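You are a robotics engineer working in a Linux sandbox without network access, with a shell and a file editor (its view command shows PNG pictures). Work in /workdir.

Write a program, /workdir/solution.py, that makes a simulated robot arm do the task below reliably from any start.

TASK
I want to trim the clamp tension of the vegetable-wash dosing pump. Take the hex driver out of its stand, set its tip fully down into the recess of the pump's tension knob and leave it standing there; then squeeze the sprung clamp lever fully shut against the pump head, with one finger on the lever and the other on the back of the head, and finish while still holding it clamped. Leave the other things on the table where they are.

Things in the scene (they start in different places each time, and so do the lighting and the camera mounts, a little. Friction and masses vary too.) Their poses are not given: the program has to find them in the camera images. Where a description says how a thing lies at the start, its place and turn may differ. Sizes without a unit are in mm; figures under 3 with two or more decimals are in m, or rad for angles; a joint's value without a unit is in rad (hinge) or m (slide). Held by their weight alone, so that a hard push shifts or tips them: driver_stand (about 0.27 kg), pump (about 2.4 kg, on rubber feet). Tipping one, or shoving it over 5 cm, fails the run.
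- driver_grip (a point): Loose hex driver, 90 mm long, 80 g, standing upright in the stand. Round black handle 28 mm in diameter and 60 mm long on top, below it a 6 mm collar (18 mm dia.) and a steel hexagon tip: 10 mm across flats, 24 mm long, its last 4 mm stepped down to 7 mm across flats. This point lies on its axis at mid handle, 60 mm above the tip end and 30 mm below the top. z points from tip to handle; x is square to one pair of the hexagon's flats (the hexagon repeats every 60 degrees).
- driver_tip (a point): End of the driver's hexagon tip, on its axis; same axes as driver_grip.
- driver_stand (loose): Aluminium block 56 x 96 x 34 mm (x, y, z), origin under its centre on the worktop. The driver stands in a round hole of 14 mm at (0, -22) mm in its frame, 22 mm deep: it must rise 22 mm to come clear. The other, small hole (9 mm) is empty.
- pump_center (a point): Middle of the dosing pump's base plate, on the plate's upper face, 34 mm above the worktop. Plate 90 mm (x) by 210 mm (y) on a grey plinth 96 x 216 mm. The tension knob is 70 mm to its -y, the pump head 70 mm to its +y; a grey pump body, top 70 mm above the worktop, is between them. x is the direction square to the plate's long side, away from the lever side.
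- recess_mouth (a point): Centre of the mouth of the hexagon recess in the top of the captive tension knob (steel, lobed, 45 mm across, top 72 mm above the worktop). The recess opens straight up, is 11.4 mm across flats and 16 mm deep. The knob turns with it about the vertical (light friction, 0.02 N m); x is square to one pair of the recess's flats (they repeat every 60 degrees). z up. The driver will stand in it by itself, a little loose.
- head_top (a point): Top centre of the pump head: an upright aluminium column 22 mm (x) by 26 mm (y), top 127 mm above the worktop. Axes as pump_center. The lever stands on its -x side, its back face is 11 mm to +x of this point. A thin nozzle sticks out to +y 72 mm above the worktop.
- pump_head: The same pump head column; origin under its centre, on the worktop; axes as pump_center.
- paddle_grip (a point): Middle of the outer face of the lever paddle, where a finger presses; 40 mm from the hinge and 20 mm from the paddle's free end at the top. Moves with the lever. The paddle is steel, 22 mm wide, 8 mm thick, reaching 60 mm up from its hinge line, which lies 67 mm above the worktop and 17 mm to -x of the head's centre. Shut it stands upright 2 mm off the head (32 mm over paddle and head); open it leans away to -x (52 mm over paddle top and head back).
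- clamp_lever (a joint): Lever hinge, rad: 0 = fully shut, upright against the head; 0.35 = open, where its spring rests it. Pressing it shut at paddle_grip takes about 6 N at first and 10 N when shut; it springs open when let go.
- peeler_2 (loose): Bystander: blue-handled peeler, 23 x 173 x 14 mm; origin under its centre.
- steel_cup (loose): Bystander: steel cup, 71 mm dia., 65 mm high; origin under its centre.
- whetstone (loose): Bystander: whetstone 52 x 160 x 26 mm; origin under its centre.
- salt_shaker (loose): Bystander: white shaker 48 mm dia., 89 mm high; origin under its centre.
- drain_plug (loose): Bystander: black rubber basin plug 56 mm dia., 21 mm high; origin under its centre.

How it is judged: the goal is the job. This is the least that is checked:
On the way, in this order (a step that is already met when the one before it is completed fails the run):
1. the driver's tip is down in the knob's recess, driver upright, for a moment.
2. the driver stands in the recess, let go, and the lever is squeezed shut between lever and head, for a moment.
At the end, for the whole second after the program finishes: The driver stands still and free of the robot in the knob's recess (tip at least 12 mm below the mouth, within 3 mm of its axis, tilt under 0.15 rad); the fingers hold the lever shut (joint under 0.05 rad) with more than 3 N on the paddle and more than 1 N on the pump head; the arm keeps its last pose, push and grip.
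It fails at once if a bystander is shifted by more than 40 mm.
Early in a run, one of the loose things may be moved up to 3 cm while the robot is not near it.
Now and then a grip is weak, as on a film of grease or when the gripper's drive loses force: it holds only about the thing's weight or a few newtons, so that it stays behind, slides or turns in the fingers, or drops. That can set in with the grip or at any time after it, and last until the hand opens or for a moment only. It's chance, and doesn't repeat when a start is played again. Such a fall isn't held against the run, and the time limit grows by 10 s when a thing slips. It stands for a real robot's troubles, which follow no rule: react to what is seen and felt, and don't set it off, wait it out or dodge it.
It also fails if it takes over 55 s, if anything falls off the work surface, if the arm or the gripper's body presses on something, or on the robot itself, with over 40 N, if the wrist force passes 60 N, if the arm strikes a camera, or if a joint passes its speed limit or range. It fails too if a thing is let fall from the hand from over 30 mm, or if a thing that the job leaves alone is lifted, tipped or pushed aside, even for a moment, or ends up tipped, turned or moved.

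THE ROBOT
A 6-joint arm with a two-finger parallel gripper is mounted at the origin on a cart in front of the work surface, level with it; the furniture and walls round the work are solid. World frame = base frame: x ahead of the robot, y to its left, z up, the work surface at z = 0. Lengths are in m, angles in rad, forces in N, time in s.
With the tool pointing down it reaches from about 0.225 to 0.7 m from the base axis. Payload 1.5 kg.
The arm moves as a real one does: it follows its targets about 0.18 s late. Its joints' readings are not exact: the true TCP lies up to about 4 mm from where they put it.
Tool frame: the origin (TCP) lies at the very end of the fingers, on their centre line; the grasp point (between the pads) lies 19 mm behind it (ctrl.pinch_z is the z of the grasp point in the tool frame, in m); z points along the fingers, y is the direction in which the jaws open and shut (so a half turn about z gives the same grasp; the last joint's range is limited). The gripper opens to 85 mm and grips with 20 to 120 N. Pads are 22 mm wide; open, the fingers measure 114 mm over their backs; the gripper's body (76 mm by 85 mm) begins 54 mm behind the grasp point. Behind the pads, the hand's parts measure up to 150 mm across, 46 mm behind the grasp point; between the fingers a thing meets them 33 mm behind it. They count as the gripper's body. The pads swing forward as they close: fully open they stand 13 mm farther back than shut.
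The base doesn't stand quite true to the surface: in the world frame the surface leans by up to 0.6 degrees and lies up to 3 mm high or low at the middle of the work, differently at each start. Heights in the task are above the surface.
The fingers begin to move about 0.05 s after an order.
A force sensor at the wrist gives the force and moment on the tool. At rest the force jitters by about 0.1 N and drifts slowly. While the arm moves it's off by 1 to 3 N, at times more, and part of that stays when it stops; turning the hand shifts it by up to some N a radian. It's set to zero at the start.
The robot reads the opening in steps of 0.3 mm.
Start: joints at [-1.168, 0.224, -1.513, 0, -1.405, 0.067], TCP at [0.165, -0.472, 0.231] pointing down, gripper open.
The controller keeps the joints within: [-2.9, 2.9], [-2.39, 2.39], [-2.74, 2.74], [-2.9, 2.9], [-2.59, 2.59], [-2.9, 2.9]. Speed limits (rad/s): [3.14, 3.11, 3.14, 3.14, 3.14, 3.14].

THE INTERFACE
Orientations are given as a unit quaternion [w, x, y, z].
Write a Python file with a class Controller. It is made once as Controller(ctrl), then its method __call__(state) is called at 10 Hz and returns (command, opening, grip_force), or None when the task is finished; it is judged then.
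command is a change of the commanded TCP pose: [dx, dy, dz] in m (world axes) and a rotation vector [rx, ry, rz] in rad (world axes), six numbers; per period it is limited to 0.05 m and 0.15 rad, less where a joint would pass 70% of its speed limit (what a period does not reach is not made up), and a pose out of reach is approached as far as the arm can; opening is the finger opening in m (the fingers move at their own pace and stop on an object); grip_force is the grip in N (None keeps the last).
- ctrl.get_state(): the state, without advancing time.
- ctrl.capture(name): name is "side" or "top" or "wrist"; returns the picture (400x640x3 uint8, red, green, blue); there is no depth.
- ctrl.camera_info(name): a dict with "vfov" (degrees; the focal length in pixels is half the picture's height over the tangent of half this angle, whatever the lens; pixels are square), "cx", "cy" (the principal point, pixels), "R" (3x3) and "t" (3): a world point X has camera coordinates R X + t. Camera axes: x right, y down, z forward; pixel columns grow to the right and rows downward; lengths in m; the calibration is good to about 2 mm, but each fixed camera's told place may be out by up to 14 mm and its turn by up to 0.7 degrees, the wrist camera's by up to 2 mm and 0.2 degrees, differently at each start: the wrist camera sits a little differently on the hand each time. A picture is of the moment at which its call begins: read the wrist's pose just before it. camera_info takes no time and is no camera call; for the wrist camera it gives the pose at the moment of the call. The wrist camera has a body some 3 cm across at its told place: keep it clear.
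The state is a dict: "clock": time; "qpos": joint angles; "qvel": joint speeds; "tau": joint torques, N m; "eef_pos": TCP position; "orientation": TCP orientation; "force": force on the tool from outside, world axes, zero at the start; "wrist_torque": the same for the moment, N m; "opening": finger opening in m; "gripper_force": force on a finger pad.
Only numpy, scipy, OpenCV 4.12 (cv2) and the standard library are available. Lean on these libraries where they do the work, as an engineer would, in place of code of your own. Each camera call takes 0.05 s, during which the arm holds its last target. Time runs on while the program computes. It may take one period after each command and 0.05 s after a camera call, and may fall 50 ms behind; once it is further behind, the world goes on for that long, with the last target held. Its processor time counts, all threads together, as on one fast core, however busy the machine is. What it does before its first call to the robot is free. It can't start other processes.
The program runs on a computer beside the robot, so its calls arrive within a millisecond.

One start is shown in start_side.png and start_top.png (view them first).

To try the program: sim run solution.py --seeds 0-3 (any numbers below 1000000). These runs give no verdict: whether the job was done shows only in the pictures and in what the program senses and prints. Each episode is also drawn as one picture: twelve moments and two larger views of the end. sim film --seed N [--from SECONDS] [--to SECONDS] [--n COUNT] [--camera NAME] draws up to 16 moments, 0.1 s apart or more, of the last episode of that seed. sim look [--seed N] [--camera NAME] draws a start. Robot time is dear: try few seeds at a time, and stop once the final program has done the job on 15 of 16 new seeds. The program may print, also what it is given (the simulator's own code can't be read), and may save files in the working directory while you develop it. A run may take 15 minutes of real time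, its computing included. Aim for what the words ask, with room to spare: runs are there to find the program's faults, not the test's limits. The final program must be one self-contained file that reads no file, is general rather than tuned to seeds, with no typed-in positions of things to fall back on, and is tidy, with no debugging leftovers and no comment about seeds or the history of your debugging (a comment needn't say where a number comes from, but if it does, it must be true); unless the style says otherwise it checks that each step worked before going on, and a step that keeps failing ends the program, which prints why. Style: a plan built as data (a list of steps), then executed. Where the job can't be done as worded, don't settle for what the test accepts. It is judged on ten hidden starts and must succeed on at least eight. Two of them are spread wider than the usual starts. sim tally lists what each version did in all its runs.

View /workdir/start_side.png

View /workdir/start_top.png

```bash
cd /workdir; ls -la; sim --help; sim run --help; sim look --help; sim film --help; nproc; python3 -c "import cv2,scipy,numpy;print(cv2.__version__,scipy.__version__,numpy.__version__)"
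```

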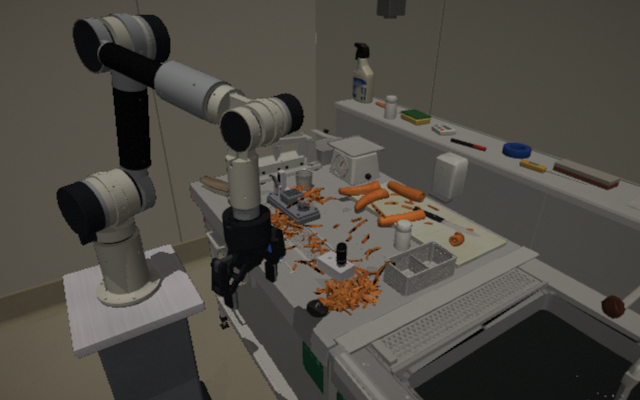

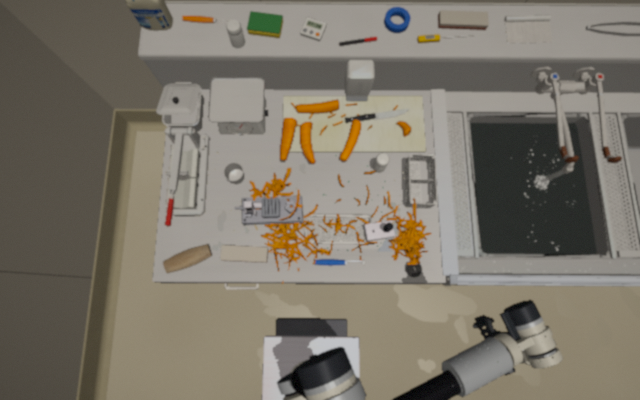

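```text
total 636
drwxr-xr-x  3 agent agent   4096 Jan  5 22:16 .
drwxr-xr-x 23 root  root    4096 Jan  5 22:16 ..
drwxr-xr-x  2 agent agent   4096 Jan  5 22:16 pics
-rw-r--r--  1 agent agent 326544 Jan  1  1970 start_side.png
-rw-r--r--  1 agent agent 309265 Jan  1  1970 start_top.png
usage: sim [-h] {run,look,film,tally} ...

positional arguments:
  {run,look,film,tally}

options:
  -h, --help            show this help message and exit
usage: sim run [-h] [--seeds SEEDS] [--film] program

positional arguments:
  program

options:
  -h, --help     show this help message and exit
  --seeds SEEDS
  --film
usage: sim look [-h] [--seed SEED] [--camera CAMERA]

options:
  -h, --help       show this help message and exit
  --seed SEED
  --camera CAMERA
usage: sim film [-h] [--seed SEED] [--from START] [--to STOP] [--n N]
                [--camera CAMERA]

options:
  -h, --help       show this help message and exit
  --seed SEED
  --from START
  --to STOP
  --n N
  --camera CAMERA
4
4.12.0 1.16.1 2.3.5
```

```bash
cd /workdir; for s in 0 1 2 3 4 5 6 7; do sim look --seed $s --camera top; done; sim look --seed 0 --camera wrist; ls pics; sim tally
```

```text
picture: /workdir/pics/look_1.png
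picture: /workdir/pics/look_2.png
picture: /workdir/pics/look_3.png
picture: /workdir/pics/look_4.png
picture: /workdir/pics/look_5.png
picture: /workdir/pics/look_6.png
picture: /workdir/pics/look_7.png
picture: /workdir/pics/look_8.png
picture: /workdir/pics/look_9.png
look_1.png
look_2.png
look_3.png
look_4.png
look_5.png
look_6.png
look_7.png
look_8.png
look_9.png
no runs yet
```

```bash
cd /workdir; python3 -c "
import cv2,numpy as np
ims=[cv2.imread(f'pics/look_{i}.png') for i in range(1,9)]
print(ims[0].shape)
ims=[cv2.resize(i[80:310,140:470],None,fx=2.4,fy=2.4,interpolation=cv2.INTER_CUBIC) for i in ims]
cv2.imwrite('m1.png',np.vstack([np.hstack(ims[0:2]),np.hstack(ims[2:4])]))
cv2.imwrite('m2.png',np.vstack([np.hstack(ims[4:6]),np.hstack(ims[6:8])]))
"
```

View /workdir/m1.png

View /workdir/m2.png

View /workdir/pics/look_9.png

```text
(400, 640, 3)
```

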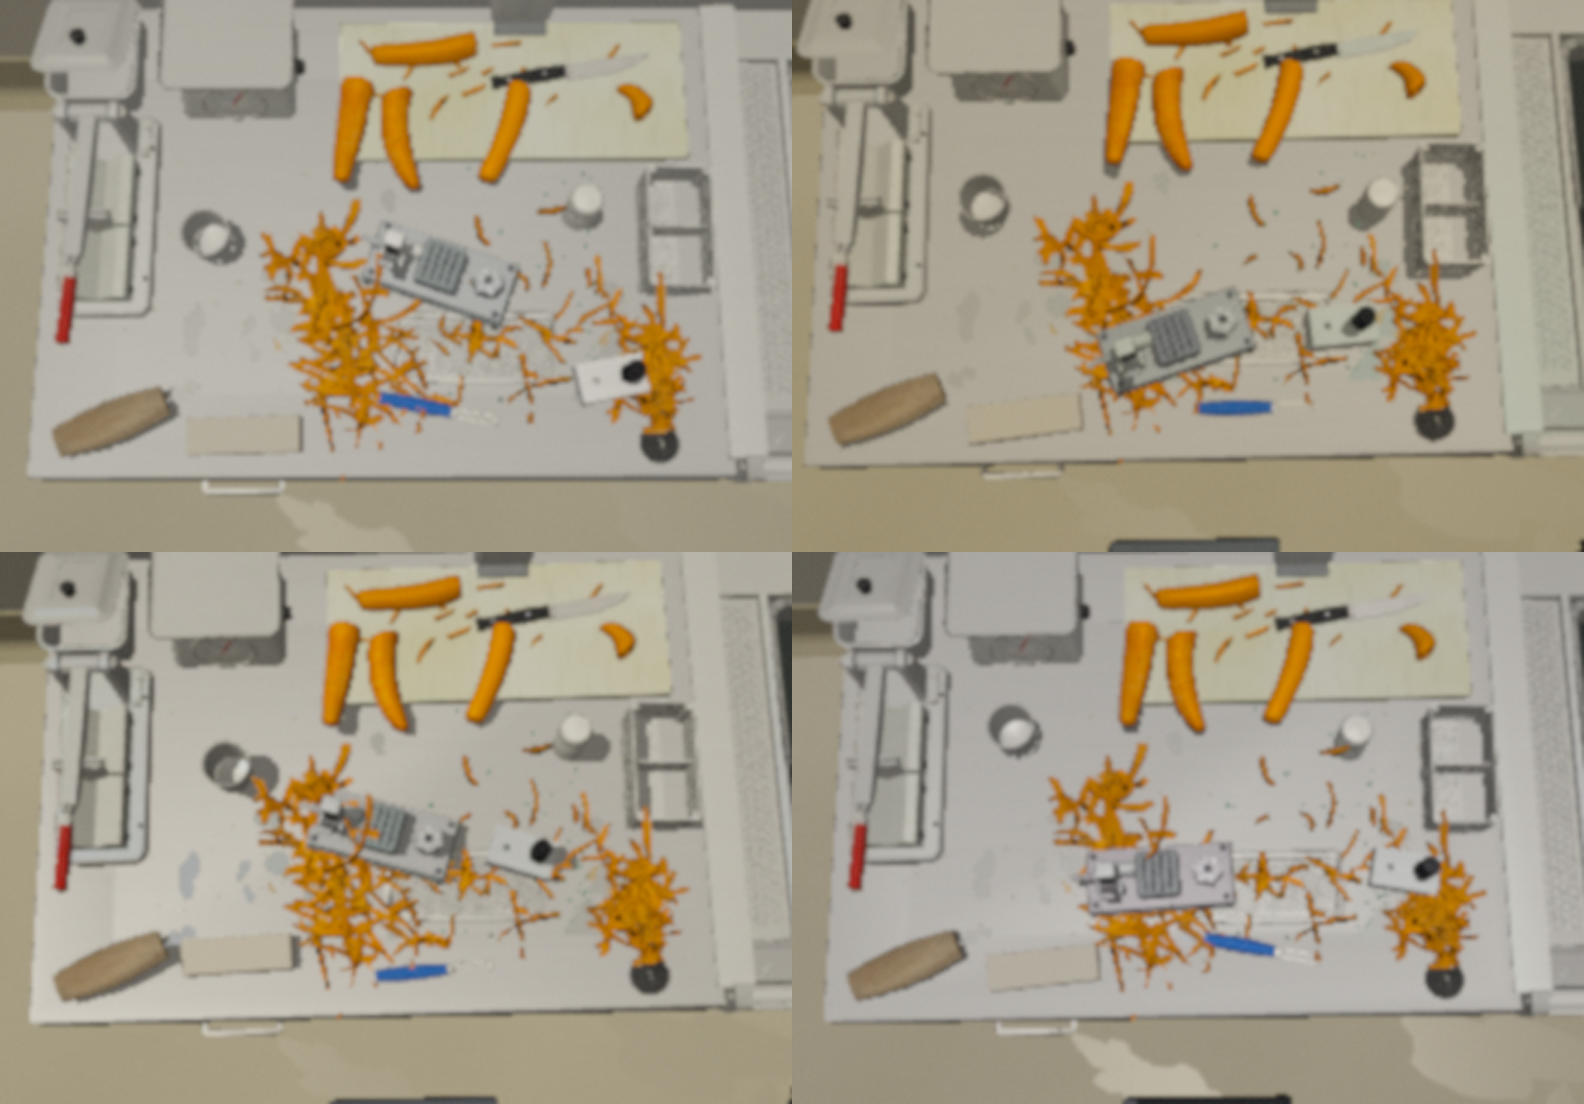

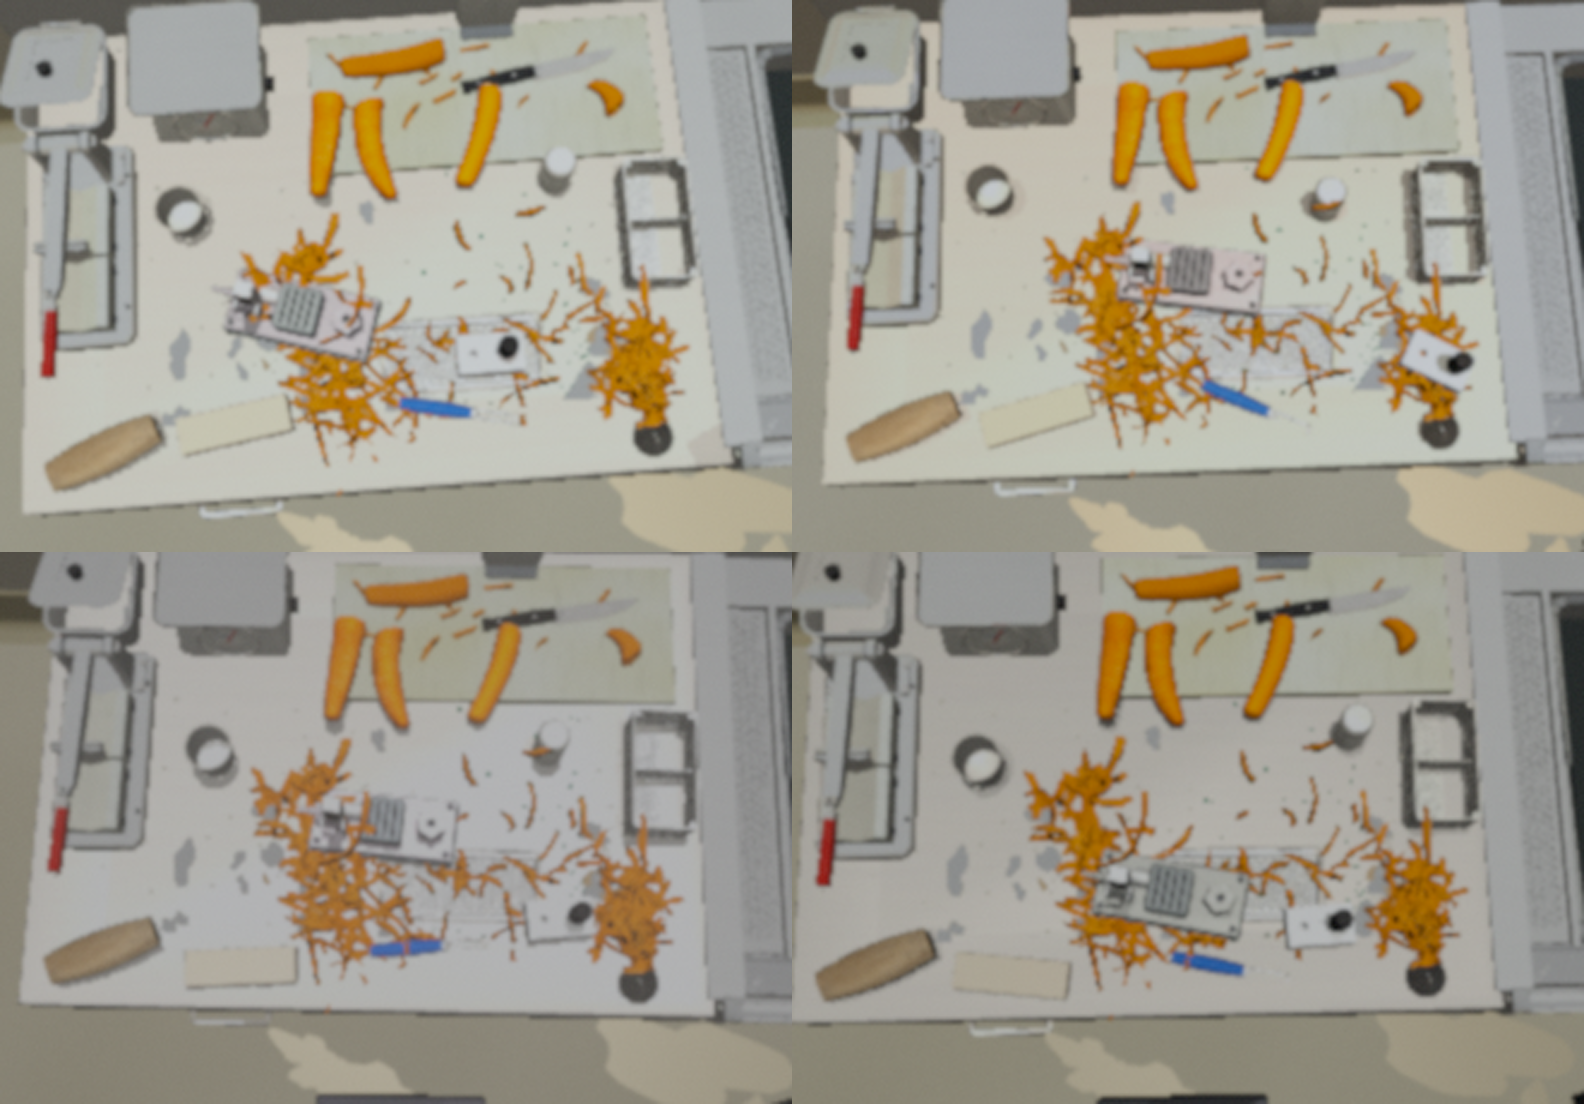

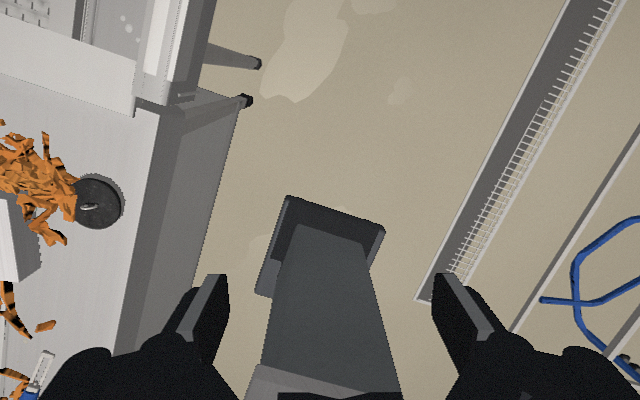

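```bash
cd /workdir; mkdir -p dev; cat > dev/e0.py <<'E'
import numpy as np
from scipy.spatial.transform import Rotation as Rot
np.set_printoptions(precision=4,suppress=True)
class Controller:
    def __init__(s,c): s.c=c
    def __call__(s,st):
        print(st, s.c.pinch_z, dir(s.c))
        R=Rot.from_quat(st['orientation'],scalar_first=True).as_matrix();print(R)
        for n in ['top','side','wrist']:
            i=s.c.camera_info(n);print(n,i);print('pos',-np.array(i['R']).T@i['t'])
        Rc=np.array(i['R']);print(R.T@(-Rc.T@i['t']-st['eef_pos']));print(R.T@Rc.T)
        return None
E
sim run dev/e0.py --seeds 0
```

```text
seed 0: ran (1.3 s)
  peaks (forces smoothed over 0.04 s; joint_speed as a share of its limit): {'wrist_N': 0.02, 'joint_speed': 0.0}
  printed:
    {'clock': 0.0, 'qpos': array([-1.1684,  0.2244, -1.5139,  0.0001, -1.4046,  0.0666]), 'qvel': array([ 0.0003, -0.0003, -0.0009, -0.0005, -0.0007, -0.    ]), 'tau': array([ -0.0443, -25.1032,  16.9831,  -0.5952,  -0.011 ,   0.0043]), 'eef_pos': array([ 0.1647, -0.4718,  0.2307]), 'orientation': array([-0.0004,  0.8153, -0.579 , -0.0005]), 'force': array([0., 0., 0.]), 'wrist_torque': array([-0.0001, -0.001 ,  0.0006]), 'gripper_force': 0.0, 'opening': 0.085484} -0.0187 ['MotionError', '__class__', '__delattr__', '__dict__', '__dir__', '__doc__', '__eq__', '__format__', '__ge__', '__getattribute__', '__getstate__', '__gt__', '__hash__', '__init__', '__init_subclass__', '__le__', '__lt__', '__module__', '__ne__', '__new__', '__reduce__', '__reduce_ex__', '__repr__', '__setattr__', '__sizeof__', '__str__', '__subclasshook__', '__weakref__', 'camera_info', 'capture', 'get_state', 'pinch_z']
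    [[ 0.3295 -0.9442 -0.0004]
     [-0.9442 -0.3295  0.0012]
     [-0.0012 -0.     -1.    ]]
    top {'vfov': 53.46660369837042, 'cx': 312.0147262916852, 'cy': 201.06181874330994, 'R': array([[-0.0101, -0.9999, -0.0051],
           [-0.9788,  0.0109, -0.2043],
           [ 0.2044,  0.003 , -0.9789]]), 't': array([0.0037, 0.5941, 1.2982])}
    pos [ 0.3163 -0.0067  1.3922]
    side {'vfov': 51.482047590934755, 'cx': 318.98838265346103, 'cy': 204.1551480958222, 'R': array([[ 0.8482, -0.5287, -0.0307],
           [-0.2628, -0.3699, -0.8911],
           [ 0.4598,  0.764 , -0.4528]]), 't': array([-0.4875,  0.2251,  1.1192])}
    pos [-0.0419 -1.0295  0.6923]
    wrist {'vfov': 58.498022578784294, 'cx': 317.7567690672185, 'cy': 199.37074616617545, 'R': array([[-0.9442, -0.3293,  0.0006],
           [-0.3109,  0.8919,  0.3285],
           [-0.1087,  0.3099, -0.9445]]), 't': array([0.0036, 0.4298, 0.5449])}
    pos [ 0.1962 -0.551   0.3735]
    [ 0.085  -0.0037 -0.1429]
    [[-0.0002 -0.9449 -0.3273]
     [ 1.     -0.0004  0.0006]
     [-0.0006 -0.3273  0.9449]]
1 run
```

```bash
cd /workdir; mkdir -p dev/d; cat > dev/e1.py <<'E'
import numpy as np, cv2, pickle
from scipy.spatial.transform import Rotation as Rot
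np.set_printoptions(precision=4,suppress=True)
def down(yaw): return Rot.from_euler('z',yaw)*Rot.from_euler('x',np.pi)
class Controller:
    def __init__(s,c):
        s.c=c; s.g=s.run(); s.op=.085; s.f=40; s.shots=[]
    def __call__(s,st):
        s.st=st
        try: d=next(s.g)
        except StopIteration:
            pickle.dump(s.shots,open('dev/d/e1.pkl','wb')); return None
        return d,s.op,s.f
    def move(s,p,R,v=.3,settle=5):
        p=np.array(p);dp=p-s.p;dr=(R*s.R.inv()).as_rotvec()
        n=int(max(np.linalg.norm(dp)/v,np.linalg.norm(dr)/.9,.3)*10+1)
        u=np.diff((1-np.cos(np.linspace(0,np.pi,n+1)))/2)
        for k in u: yield np.r_[dp*k,dr*k]
        s.p,s.R=p,R
        for k in range(settle):
            yield np.zeros(6)
        print(round(s.st['clock'],2),'err',(s.st['eef_pos']-p)*1e3,s.st['force'],s.st['wrist_torque'],s.st['qpos'])
    def shot(s,n='wrist'):
        st=s.c.get_state();i=s.c.camera_info(n);im=s.c.capture(n);s.shots.append((n,st,i,im));return i
    def run(s):
        s.p=s.st['eef_pos'];s.R=Rot.from_quat(s.st['orientation'],scalar_first=True)
        i=s.shot('top');s.shot('side')
        def bp(u,v,z):
            f=200/np.tan(np.radians(i['vfov']/2));d=i['R'].T@[(u-i['cx'])/f,(v-i['cy'])/f,1];o=-i['R'].T@i['t'];return o+d*(z-o[2])/d[2]
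        k=bp(343.3,197,.072);h=bp(303.7,180,.127);d=bp(405,234,.102);print(k,h,d)
        c=(k+h)/2
        for p,y in [([d[0],d[1],.25],-.8),([d[0],d[1],.14],-.8),([d[0],d[1],.14],0),([d[0],d[1],.14],.8),([.42,-.05,.33],0),([c[0],c[1],.22],0),([k[0],k[1],.16],0),([k[0],k[1],.16],-1.9),([k[0],k[1],.11],-1.9),([k[0],k[1],.2],-1.9),([h[0],h[1],.16],-1.9)]:
            yield from s.move(p,down(y)); s.shot()
E
sim run dev/e1.py --seeds 0; cat > dev/mont.py <<'E'
import pickle,sys,cv2,numpy as np
def mont(ims,fn,cols=2):
    ims=list(ims)
    while len(ims)%cols: ims.append(np.zeros_like(ims[0]))
    cv2.imwrite(fn,np.vstack([np.hstack(ims[i:i+cols]) for i in range(0,len(ims),cols)])[...,::-1])
E
cd dev; python3 -c "
from mont import *
S=pickle.load(open('d/e1.pkl','rb'))
mont([s[3] for s in S[2:8]],'../m1.png');mont([s[3] for s in S[8:]],'../m2.png')"
```

View /workdir/m1.png

View /workdir/m2.png

```text
seed 0: ran (16.65 s)
  peaks (forces smoothed over 0.04 s; joint_speed as a share of its limit): {'wrist_N': 1.92, 'joint_speed': 0.53}
  printed:
    [ 0.6048 -0.1093  0.072 ] [0.6516 0.0238 0.127 ] [ 0.4726 -0.3047  0.102 ]
    1.8 err [-0.4488 -0.6421  0.8697] [-1.5416  0.1576 -0.2321] [0.0048 0.0556 0.0055] [-0.5148  0.3919 -1.2557  0.0001 -1.492   0.2864]
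    2.75 err [ 0.5745 -0.5003  2.153 ] [-1.2837  0.3419 -0.4673] [0.0028 0.0512 0.0008] [-0.5137  0.4546 -1.432   0.0001 -1.2525  0.2866]
    4.2 err [ 0.1927 -0.2805  0.8214] [-3.3381 -1.4324  0.129 ] [-0.0301  0.1262  0.0248] [-0.5137  0.4554 -1.4342  0.0001 -1.2505 -0.5128]
    5.65 err [ 0.0369 -0.1975  0.0039] [-3.7976 -3.929   0.1236] [-0.1359  0.1402  0.0445] [-0.5137  0.4568 -1.4342  0.0001 -1.2505 -1.3138]
    7.3 err [ 0.0126 -0.8036 -0.9717] [-3.3758 -1.4983 -0.1775] [-0.0554  0.1202  0.0316] [-0.0417 -0.0085 -1.5359  0.0001 -1.615  -0.0419]
    8.65 err [-0.7295 -0.2426  1.9968] [-3.4437 -2.163  -0.3597] [-0.0523  0.1171  0.0258] [-0.0155  0.6036 -1.027   0.0001 -1.5093 -0.0155]
    9.6 err [0.8255 0.7246 0.986 ] [-2.972  -1.7124  0.4939] [-0.0555  0.1129  0.0306] [-0.1232  0.5871 -1.1963  0.0001 -1.3563 -0.1242]
    12.35 err [ 0.1579 -0.1881  0.6057] [ 1.953  -0.8091 -0.0862] [-0.0186 -0.0736  0.0057] [-0.1248  0.5864 -1.1982  0.0001 -1.3556  1.7754]
    13.3 err [ 0.1962 -0.5836  1.1398] [ 1.9907 -1.1002 -0.2124] [-0.0316 -0.0619  0.0048] [-0.1248  0.6259 -1.2597 -0.0012 -1.2556  1.7761]
    14.25 err [-0.3702 -0.5257 -1.4308] [ 1.8791 -1.084  -0.077 ] [-0.0154 -0.0646  0.002 ] [-0.1248  0.5686 -1.1338 -0.0012 -1.4416  1.7761]
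    15.3 err [-0.3254 -1.514   1.5725] [ 1.6721 -1.0726 -0.0892] [-0.0339 -0.0557 -0.0039] [ 0.0859  0.7007 -1.0232 -0.0012 -1.4181  1.9873]
seed 0 drawn, picture: /workdir/pics/film_2_0.png
1 run
```

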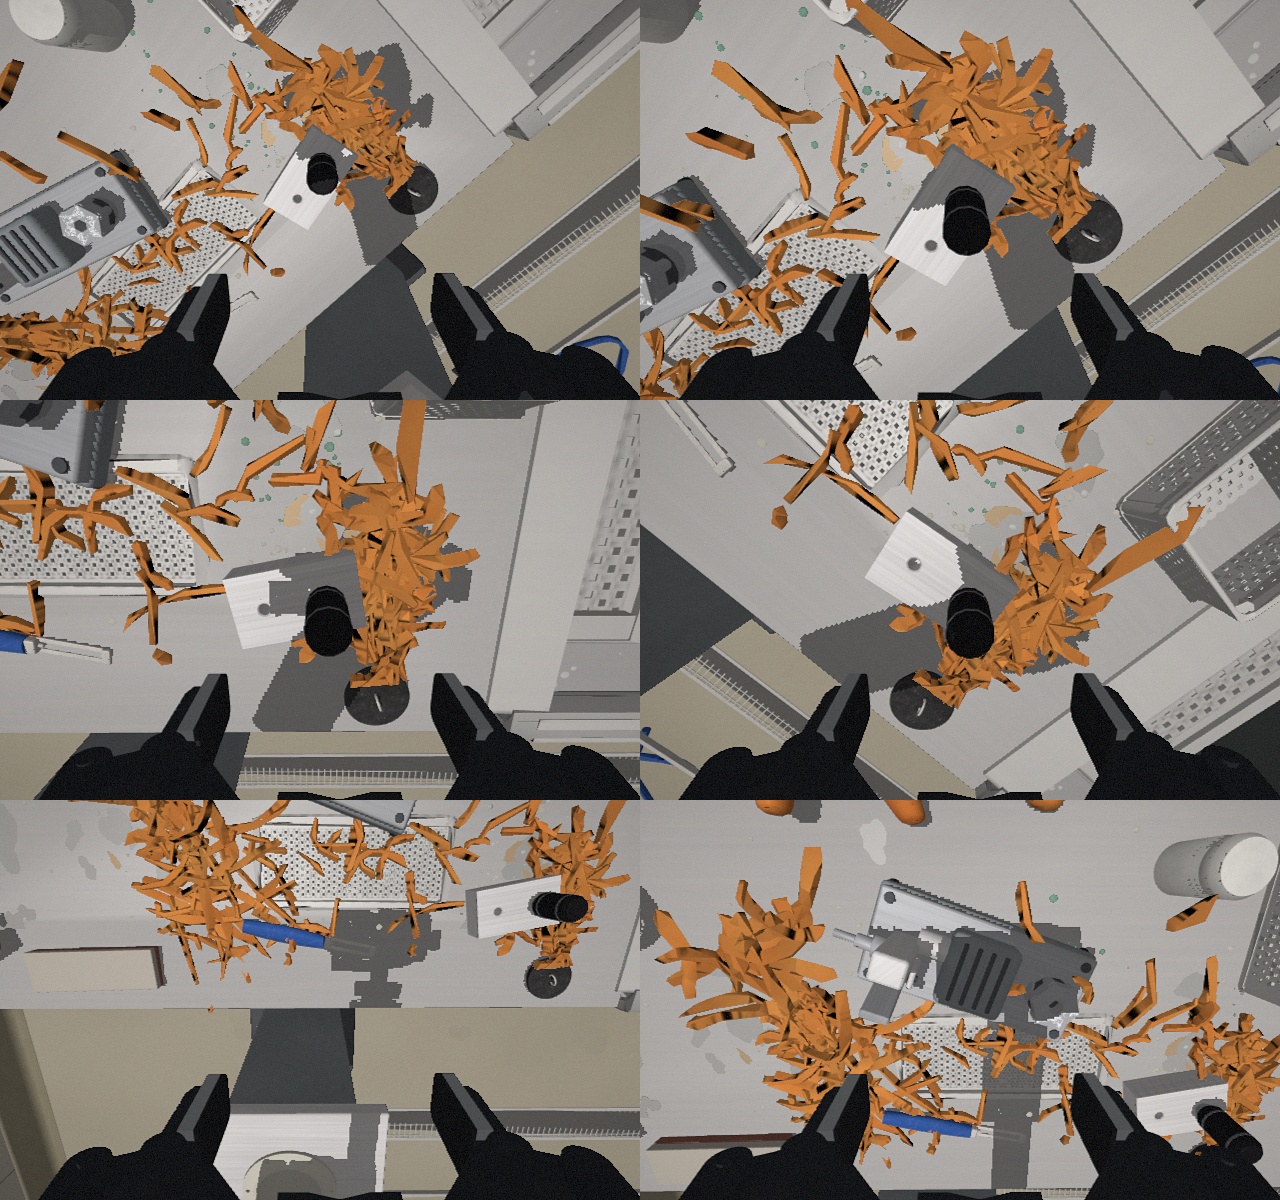

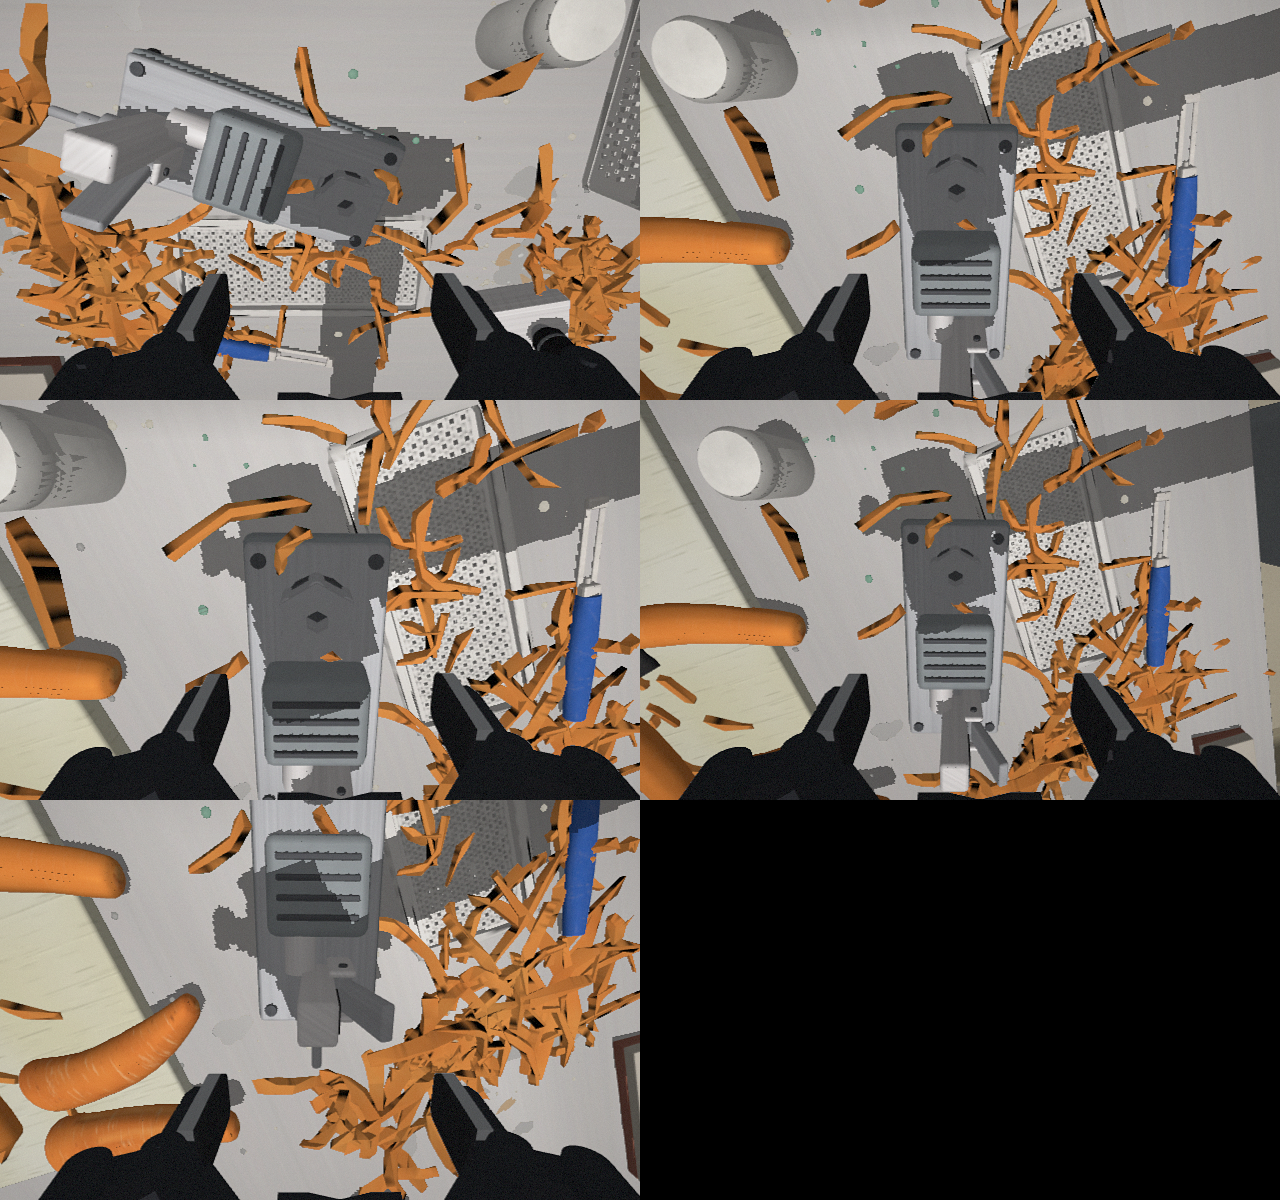

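```bash
cd /workdir/dev; python3 -c "
from mont import *
S=pickle.load(open('d/e1.pkl','rb'))
def cr(i,u,v,h,g=1): 
    im=S[i][3][v-h:v+h,u-h:u+h]; return cv2.resize(np.clip(im*g,0,255).astype(np.uint8),(520,520),interpolation=cv2.INTER_CUBIC)
mont([cr(2,80,225,60,1.),cr(8,345,200,55,2.),cr(10,317,205,70,2.),cr(11,315,170,50,2.),cr(4,325,220,60,2.5),cr(7,260,170,70,1.)],'../m1.png',3)
def cr2(i,u,v,h): return cv2.resize(S[i][3][v-h:v+h,u-h:u+h],(780,780),interpolation=cv2.INTER_CUBIC)
mont([cr2(7,335,165,135),cr2(1,355,230,80)],'../m2.png')
"
```

View /workdir/m1.png

View /workdir/m2.png

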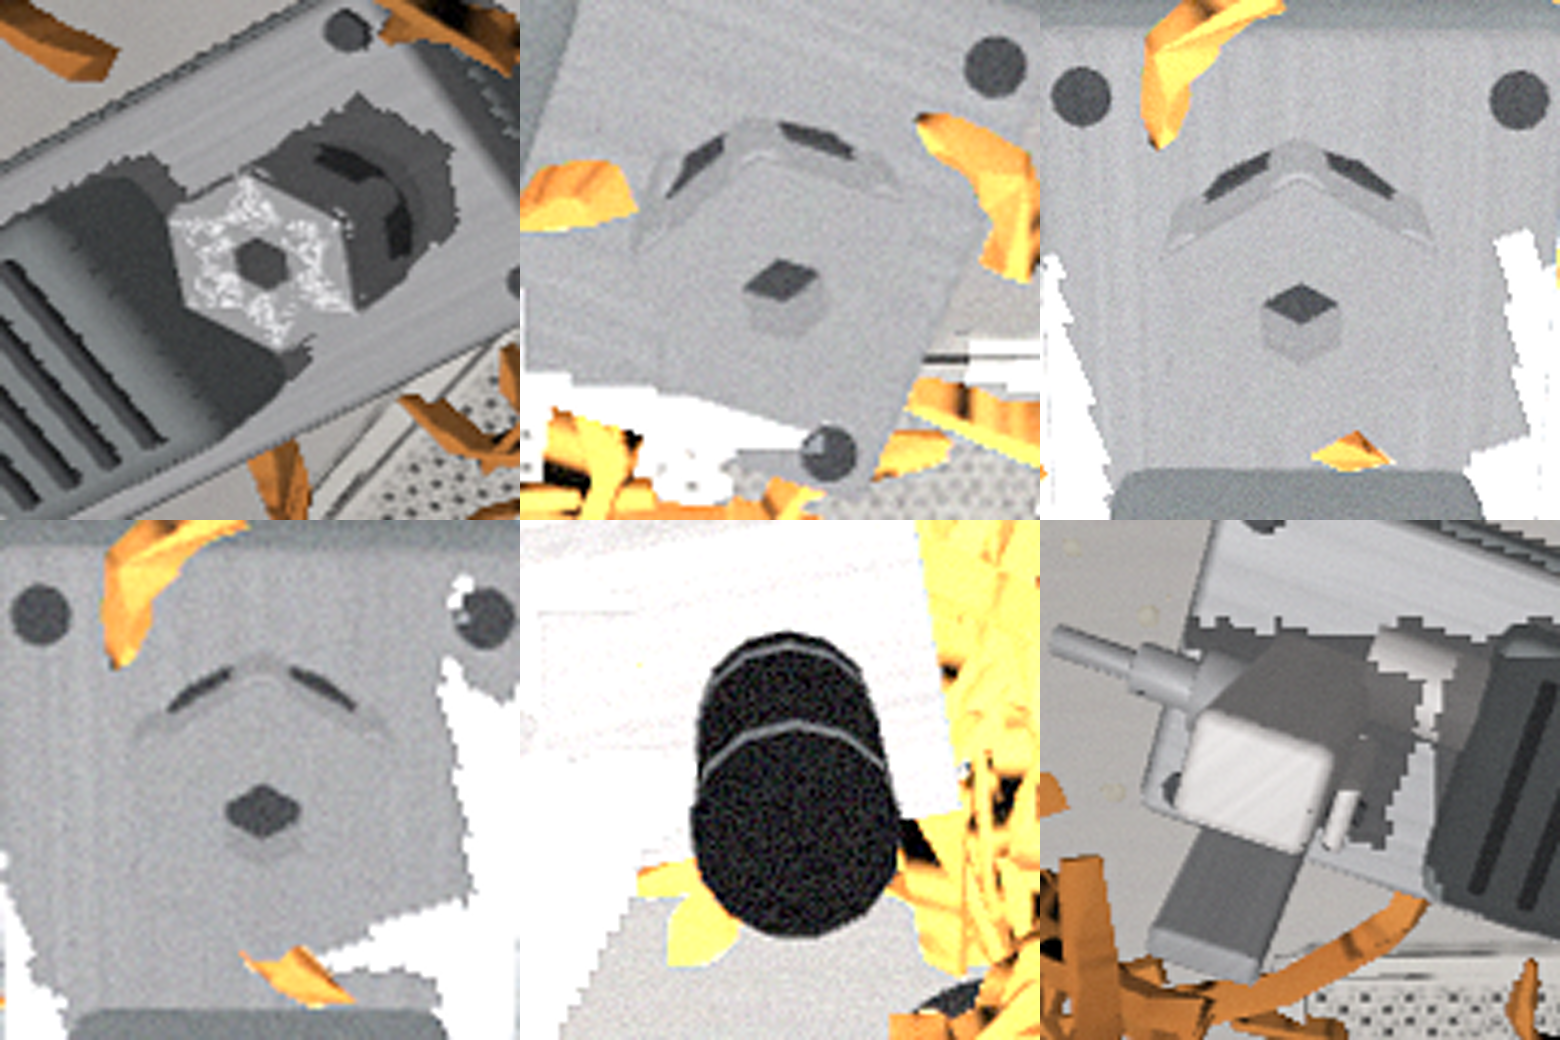

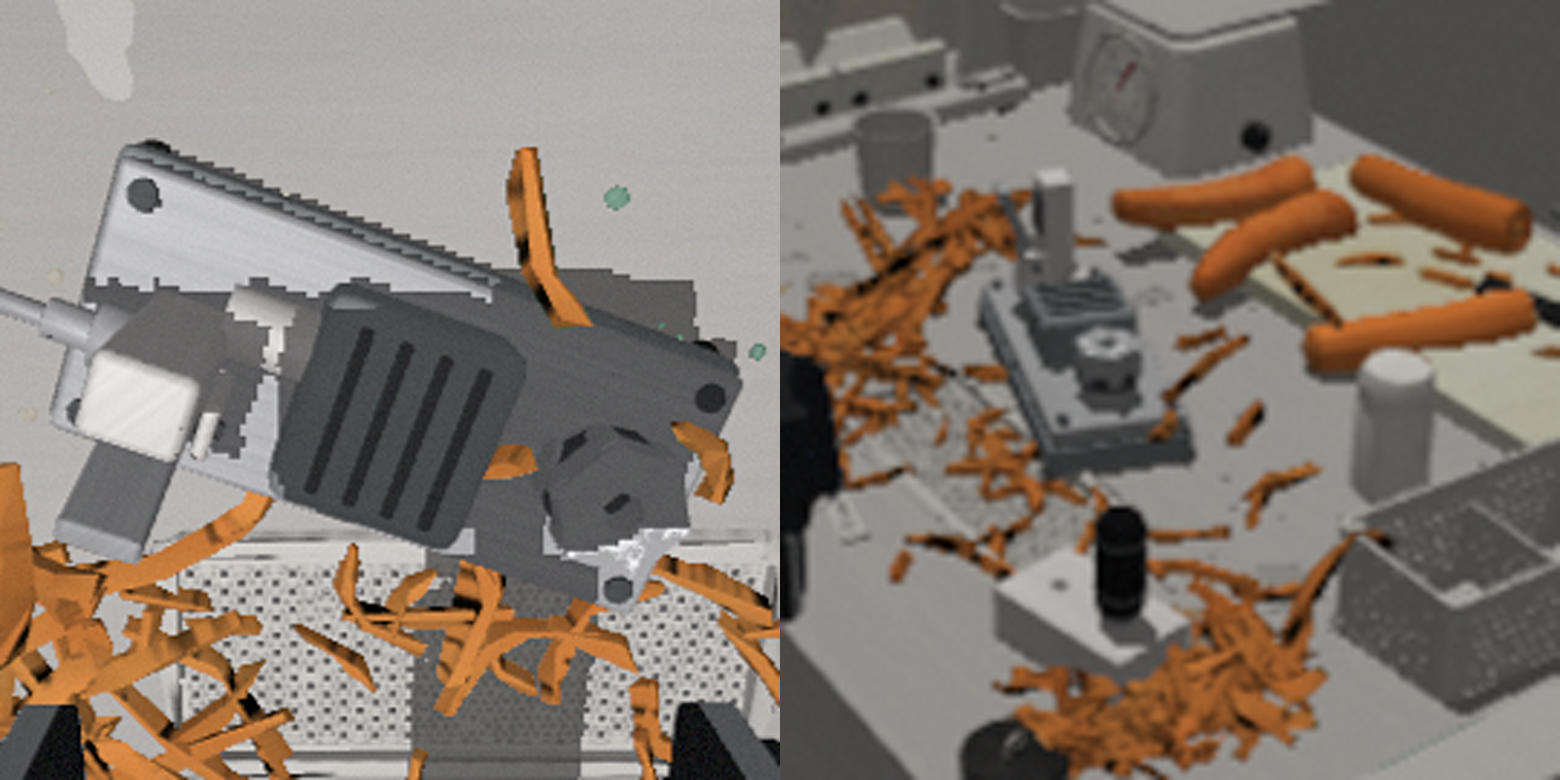

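```bash
cd /workdir/dev; cat > cal.py <<'E'
from mont import *
from scipy.spatial.transform import Rotation as Rot
from scipy.optimize import least_squares
from scipy.ndimage import map_coordinates
np.set_printoptions(precision=3,suppress=True,linewidth=150)
S=pickle.load(open('d/e1.pkl','rb'))
class V:
    def __init__(s,sh):
        n,st,i,im=sh;s.im=im;s.R=i['R'];s.t=i['t'];s.f=200/np.tan(np.radians(i['vfov']/2));s.c=np.array([i['cx'],i['cy']])
        s.g=cv2.GaussianBlur(im.max(2).astype(np.float32),(0,0),.7)
    def pr(s,X,c):
        P=(X@s.R.T+s.t+c[:3]*1e-3)@Rot.from_rotvec(c[3:6]*1e-3).as_matrix().T;x=P[:,:2]/P[:,2:]
        return x*(1+c[6]*1e-2*(x*x).sum(1,keepdims=True))*s.f*(1+c[7]*1e-3)+s.c
def model(p):
    sx,sy,sz,sr,pitch,w,L,rz,y0=p[4:13];P=[];N=[]
    a=np.linspace(0,2*np.pi,16,endpoint=False);c=np.c_[np.cos(a),np.sin(a),0*a]
    for i in(-1,1):
        for j in(-1,1): P.append(c*sr+[i*sx,j*sy,sz]);N.append(c)
    for k in(-1.5,-.5,.5,1.5):
        for j in(-1,1):
            for x in np.linspace(-.85,.85,7): P.append([[x*L,y0+k*pitch+j*w,rz]]);N.append([[0,j,0]])
            for y in(-.4,0,.4):P.append([[j*L,y0+k*pitch+y,rz]]);N.append([[j,0,0]])
    R=Rot.from_euler('zyx',[p[3]*1e-3,p[21]*1e-3,p[22]*1e-3]).as_matrix()
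    return (np.vstack(P)@R.T+p[:3])*1e-3,np.vstack(N)@R.T
if __name__=='__main__':
    def tri(obs):
        A=[];b=[]
        for k,u,v in obs:
            w=V(S[k]);d=w.R.T@np.r_[([u,v]-w.c)/w.f,1];d/=np.linalg.norm(d);M=np.eye(3)-np.outer(d,d);A.append(M);b.append(M@(-w.R.T@w.t))
        return np.linalg.lstsq(np.vstack(A),np.hstack(b),rcond=None)[0]*1e3
    a=tri([(8,390.5,159),(10,257.5,161),(9,268,145)]);b=tri([(8,355,240.5),(10,375.5,161.5),(9,365,146)]);c=tri([(8,137,68),(7,249,97),(9,275,353),(12,271,209)])
    print(a,b,c,np.linalg.norm(a-b),np.linalg.norm(a-c))
    m=(b+c)/2;yaw=np.arctan2(*(c-a)[1::-1])-np.pi/2
    p=np.r_[m[0],m[1],m[2]-35,yaw*1e3,np.linalg.norm(a-b)/2,np.linalg.norm(a-c)/2,35,5,11,1.5,24,71,0,np.zeros(10)]
    Vs=[V(S[k]) for k in(2,7,8,9,10,11,12)]
    for rng in(5,4,3,2,2,2):
        P,N=model(p);obs=[]
        for v in Vs:
            u=v.pr(P,p[13:]);n=v.pr(P+N*1e-4,p[13:])-u;n/=np.linalg.norm(n,axis=1,keepdims=True)
            t=np.arange(-rng,rng+.01,.1);q=u[:,None]+t[:,None]*n[:,None]
            f=lambda q:map_coordinates(v.g,[q[...,1],q[...,0]],order=3,mode='nearest')
            g=f(q+n[:,None]*.7)-f(q-n[:,None]*.7);k=g.argmax(1);ok=(g.max(1)>8)&(k>0)&(k<len(t)-1)
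            obs.append((ok,(u+t[k,None]*n)[ok],n[ok]))
        def res(p):
            P,N=model(p);return np.hstack([((v.pr(P[ok],p[13:])-q)*n).sum(1) for v,(ok,q,n) in zip(Vs,obs)]+[p[13:]*.05,(p[6]-35)*10])
        r=least_squares(res,p,loss='cauchy',f_scale=.5);p=r.x;print(p[:4],p[4:13],p[13:],np.median(abs(r.fun)),len(r.fun))
    out=[]
    for v in Vs[1:]:
        im=cv2.resize(v.im,None,fx=2,fy=2,interpolation=cv2.INTER_CUBIC)
        for u in v.pr(model(p)[0],p[13:]): cv2.circle(im,tuple(np.round(u*2+.5).astype(int)),1,(0,255,0),-1)
        out.append(im[80:760,320:860])
    mont(out,'../m1.png',3)
E
python3 cal.py
```

View /workdir/m1.png

```text
[ 631.49  -157.926   43.17 ] [ 564.288 -134.159   42.375] [694.973  21.17   41.685] 71.28502016714715 190.02100517521876
[ 630.369  -56.169    2.15  -335.842] [36.185 95.454 35.     4.978 12.081  2.493 26.157 69.582  1.959] [ 3.003  1.676 -1.753 -0.188 -6.314  2.006  0.678 -1.472 -2.747  2.56 ] 0.25666729384958853 807
[ 630.267  -56.163    2.588 -333.77 ] [36.112 95.231 35.     5.024 12.038  2.401 26.261 69.201  2.124] [ 3.182  1.662 -1.204  0.352 -7.068  4.107  0.564  1.77  -4.072  4.029] 0.25856560517938537 866
[ 630.258  -56.159    2.918 -333.911] [36.099 95.228 35.     5.02  12.04   2.403 26.234 69.221  2.094] [ 3.206  1.55  -1.165  0.382 -7.147  3.97   0.46   1.09  -3.513  3.922] 0.23899149432543287 871
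[ 630.255  -56.181    2.552 -333.9  ] [36.087 95.215 35.     5.016 12.04   2.405 26.232 69.222  2.084] [ 3.235  1.692 -1.292  0.474 -7.258  3.993  0.477  2.012 -3.387  3.46 ] 0.21299443597339962 854
[ 630.244  -56.193    2.807 -333.859] [36.079 95.199 35.     5.019 12.039  2.404 26.231 69.182  2.088] [ 3.268  1.622 -1.038  0.488 -7.399  4.011  0.419  2.378 -3.329  3.39 ] 0.20891302129118852 850
[ 630.243  -56.183    2.782 -333.809] [36.08  95.203 35.     5.02  12.039  2.404 26.231 69.203  2.087] [ 3.241  1.638 -1.018  0.545 -7.302  4.085  0.461  2.424 -3.343  3.468] 0.20796658338682328 850
```

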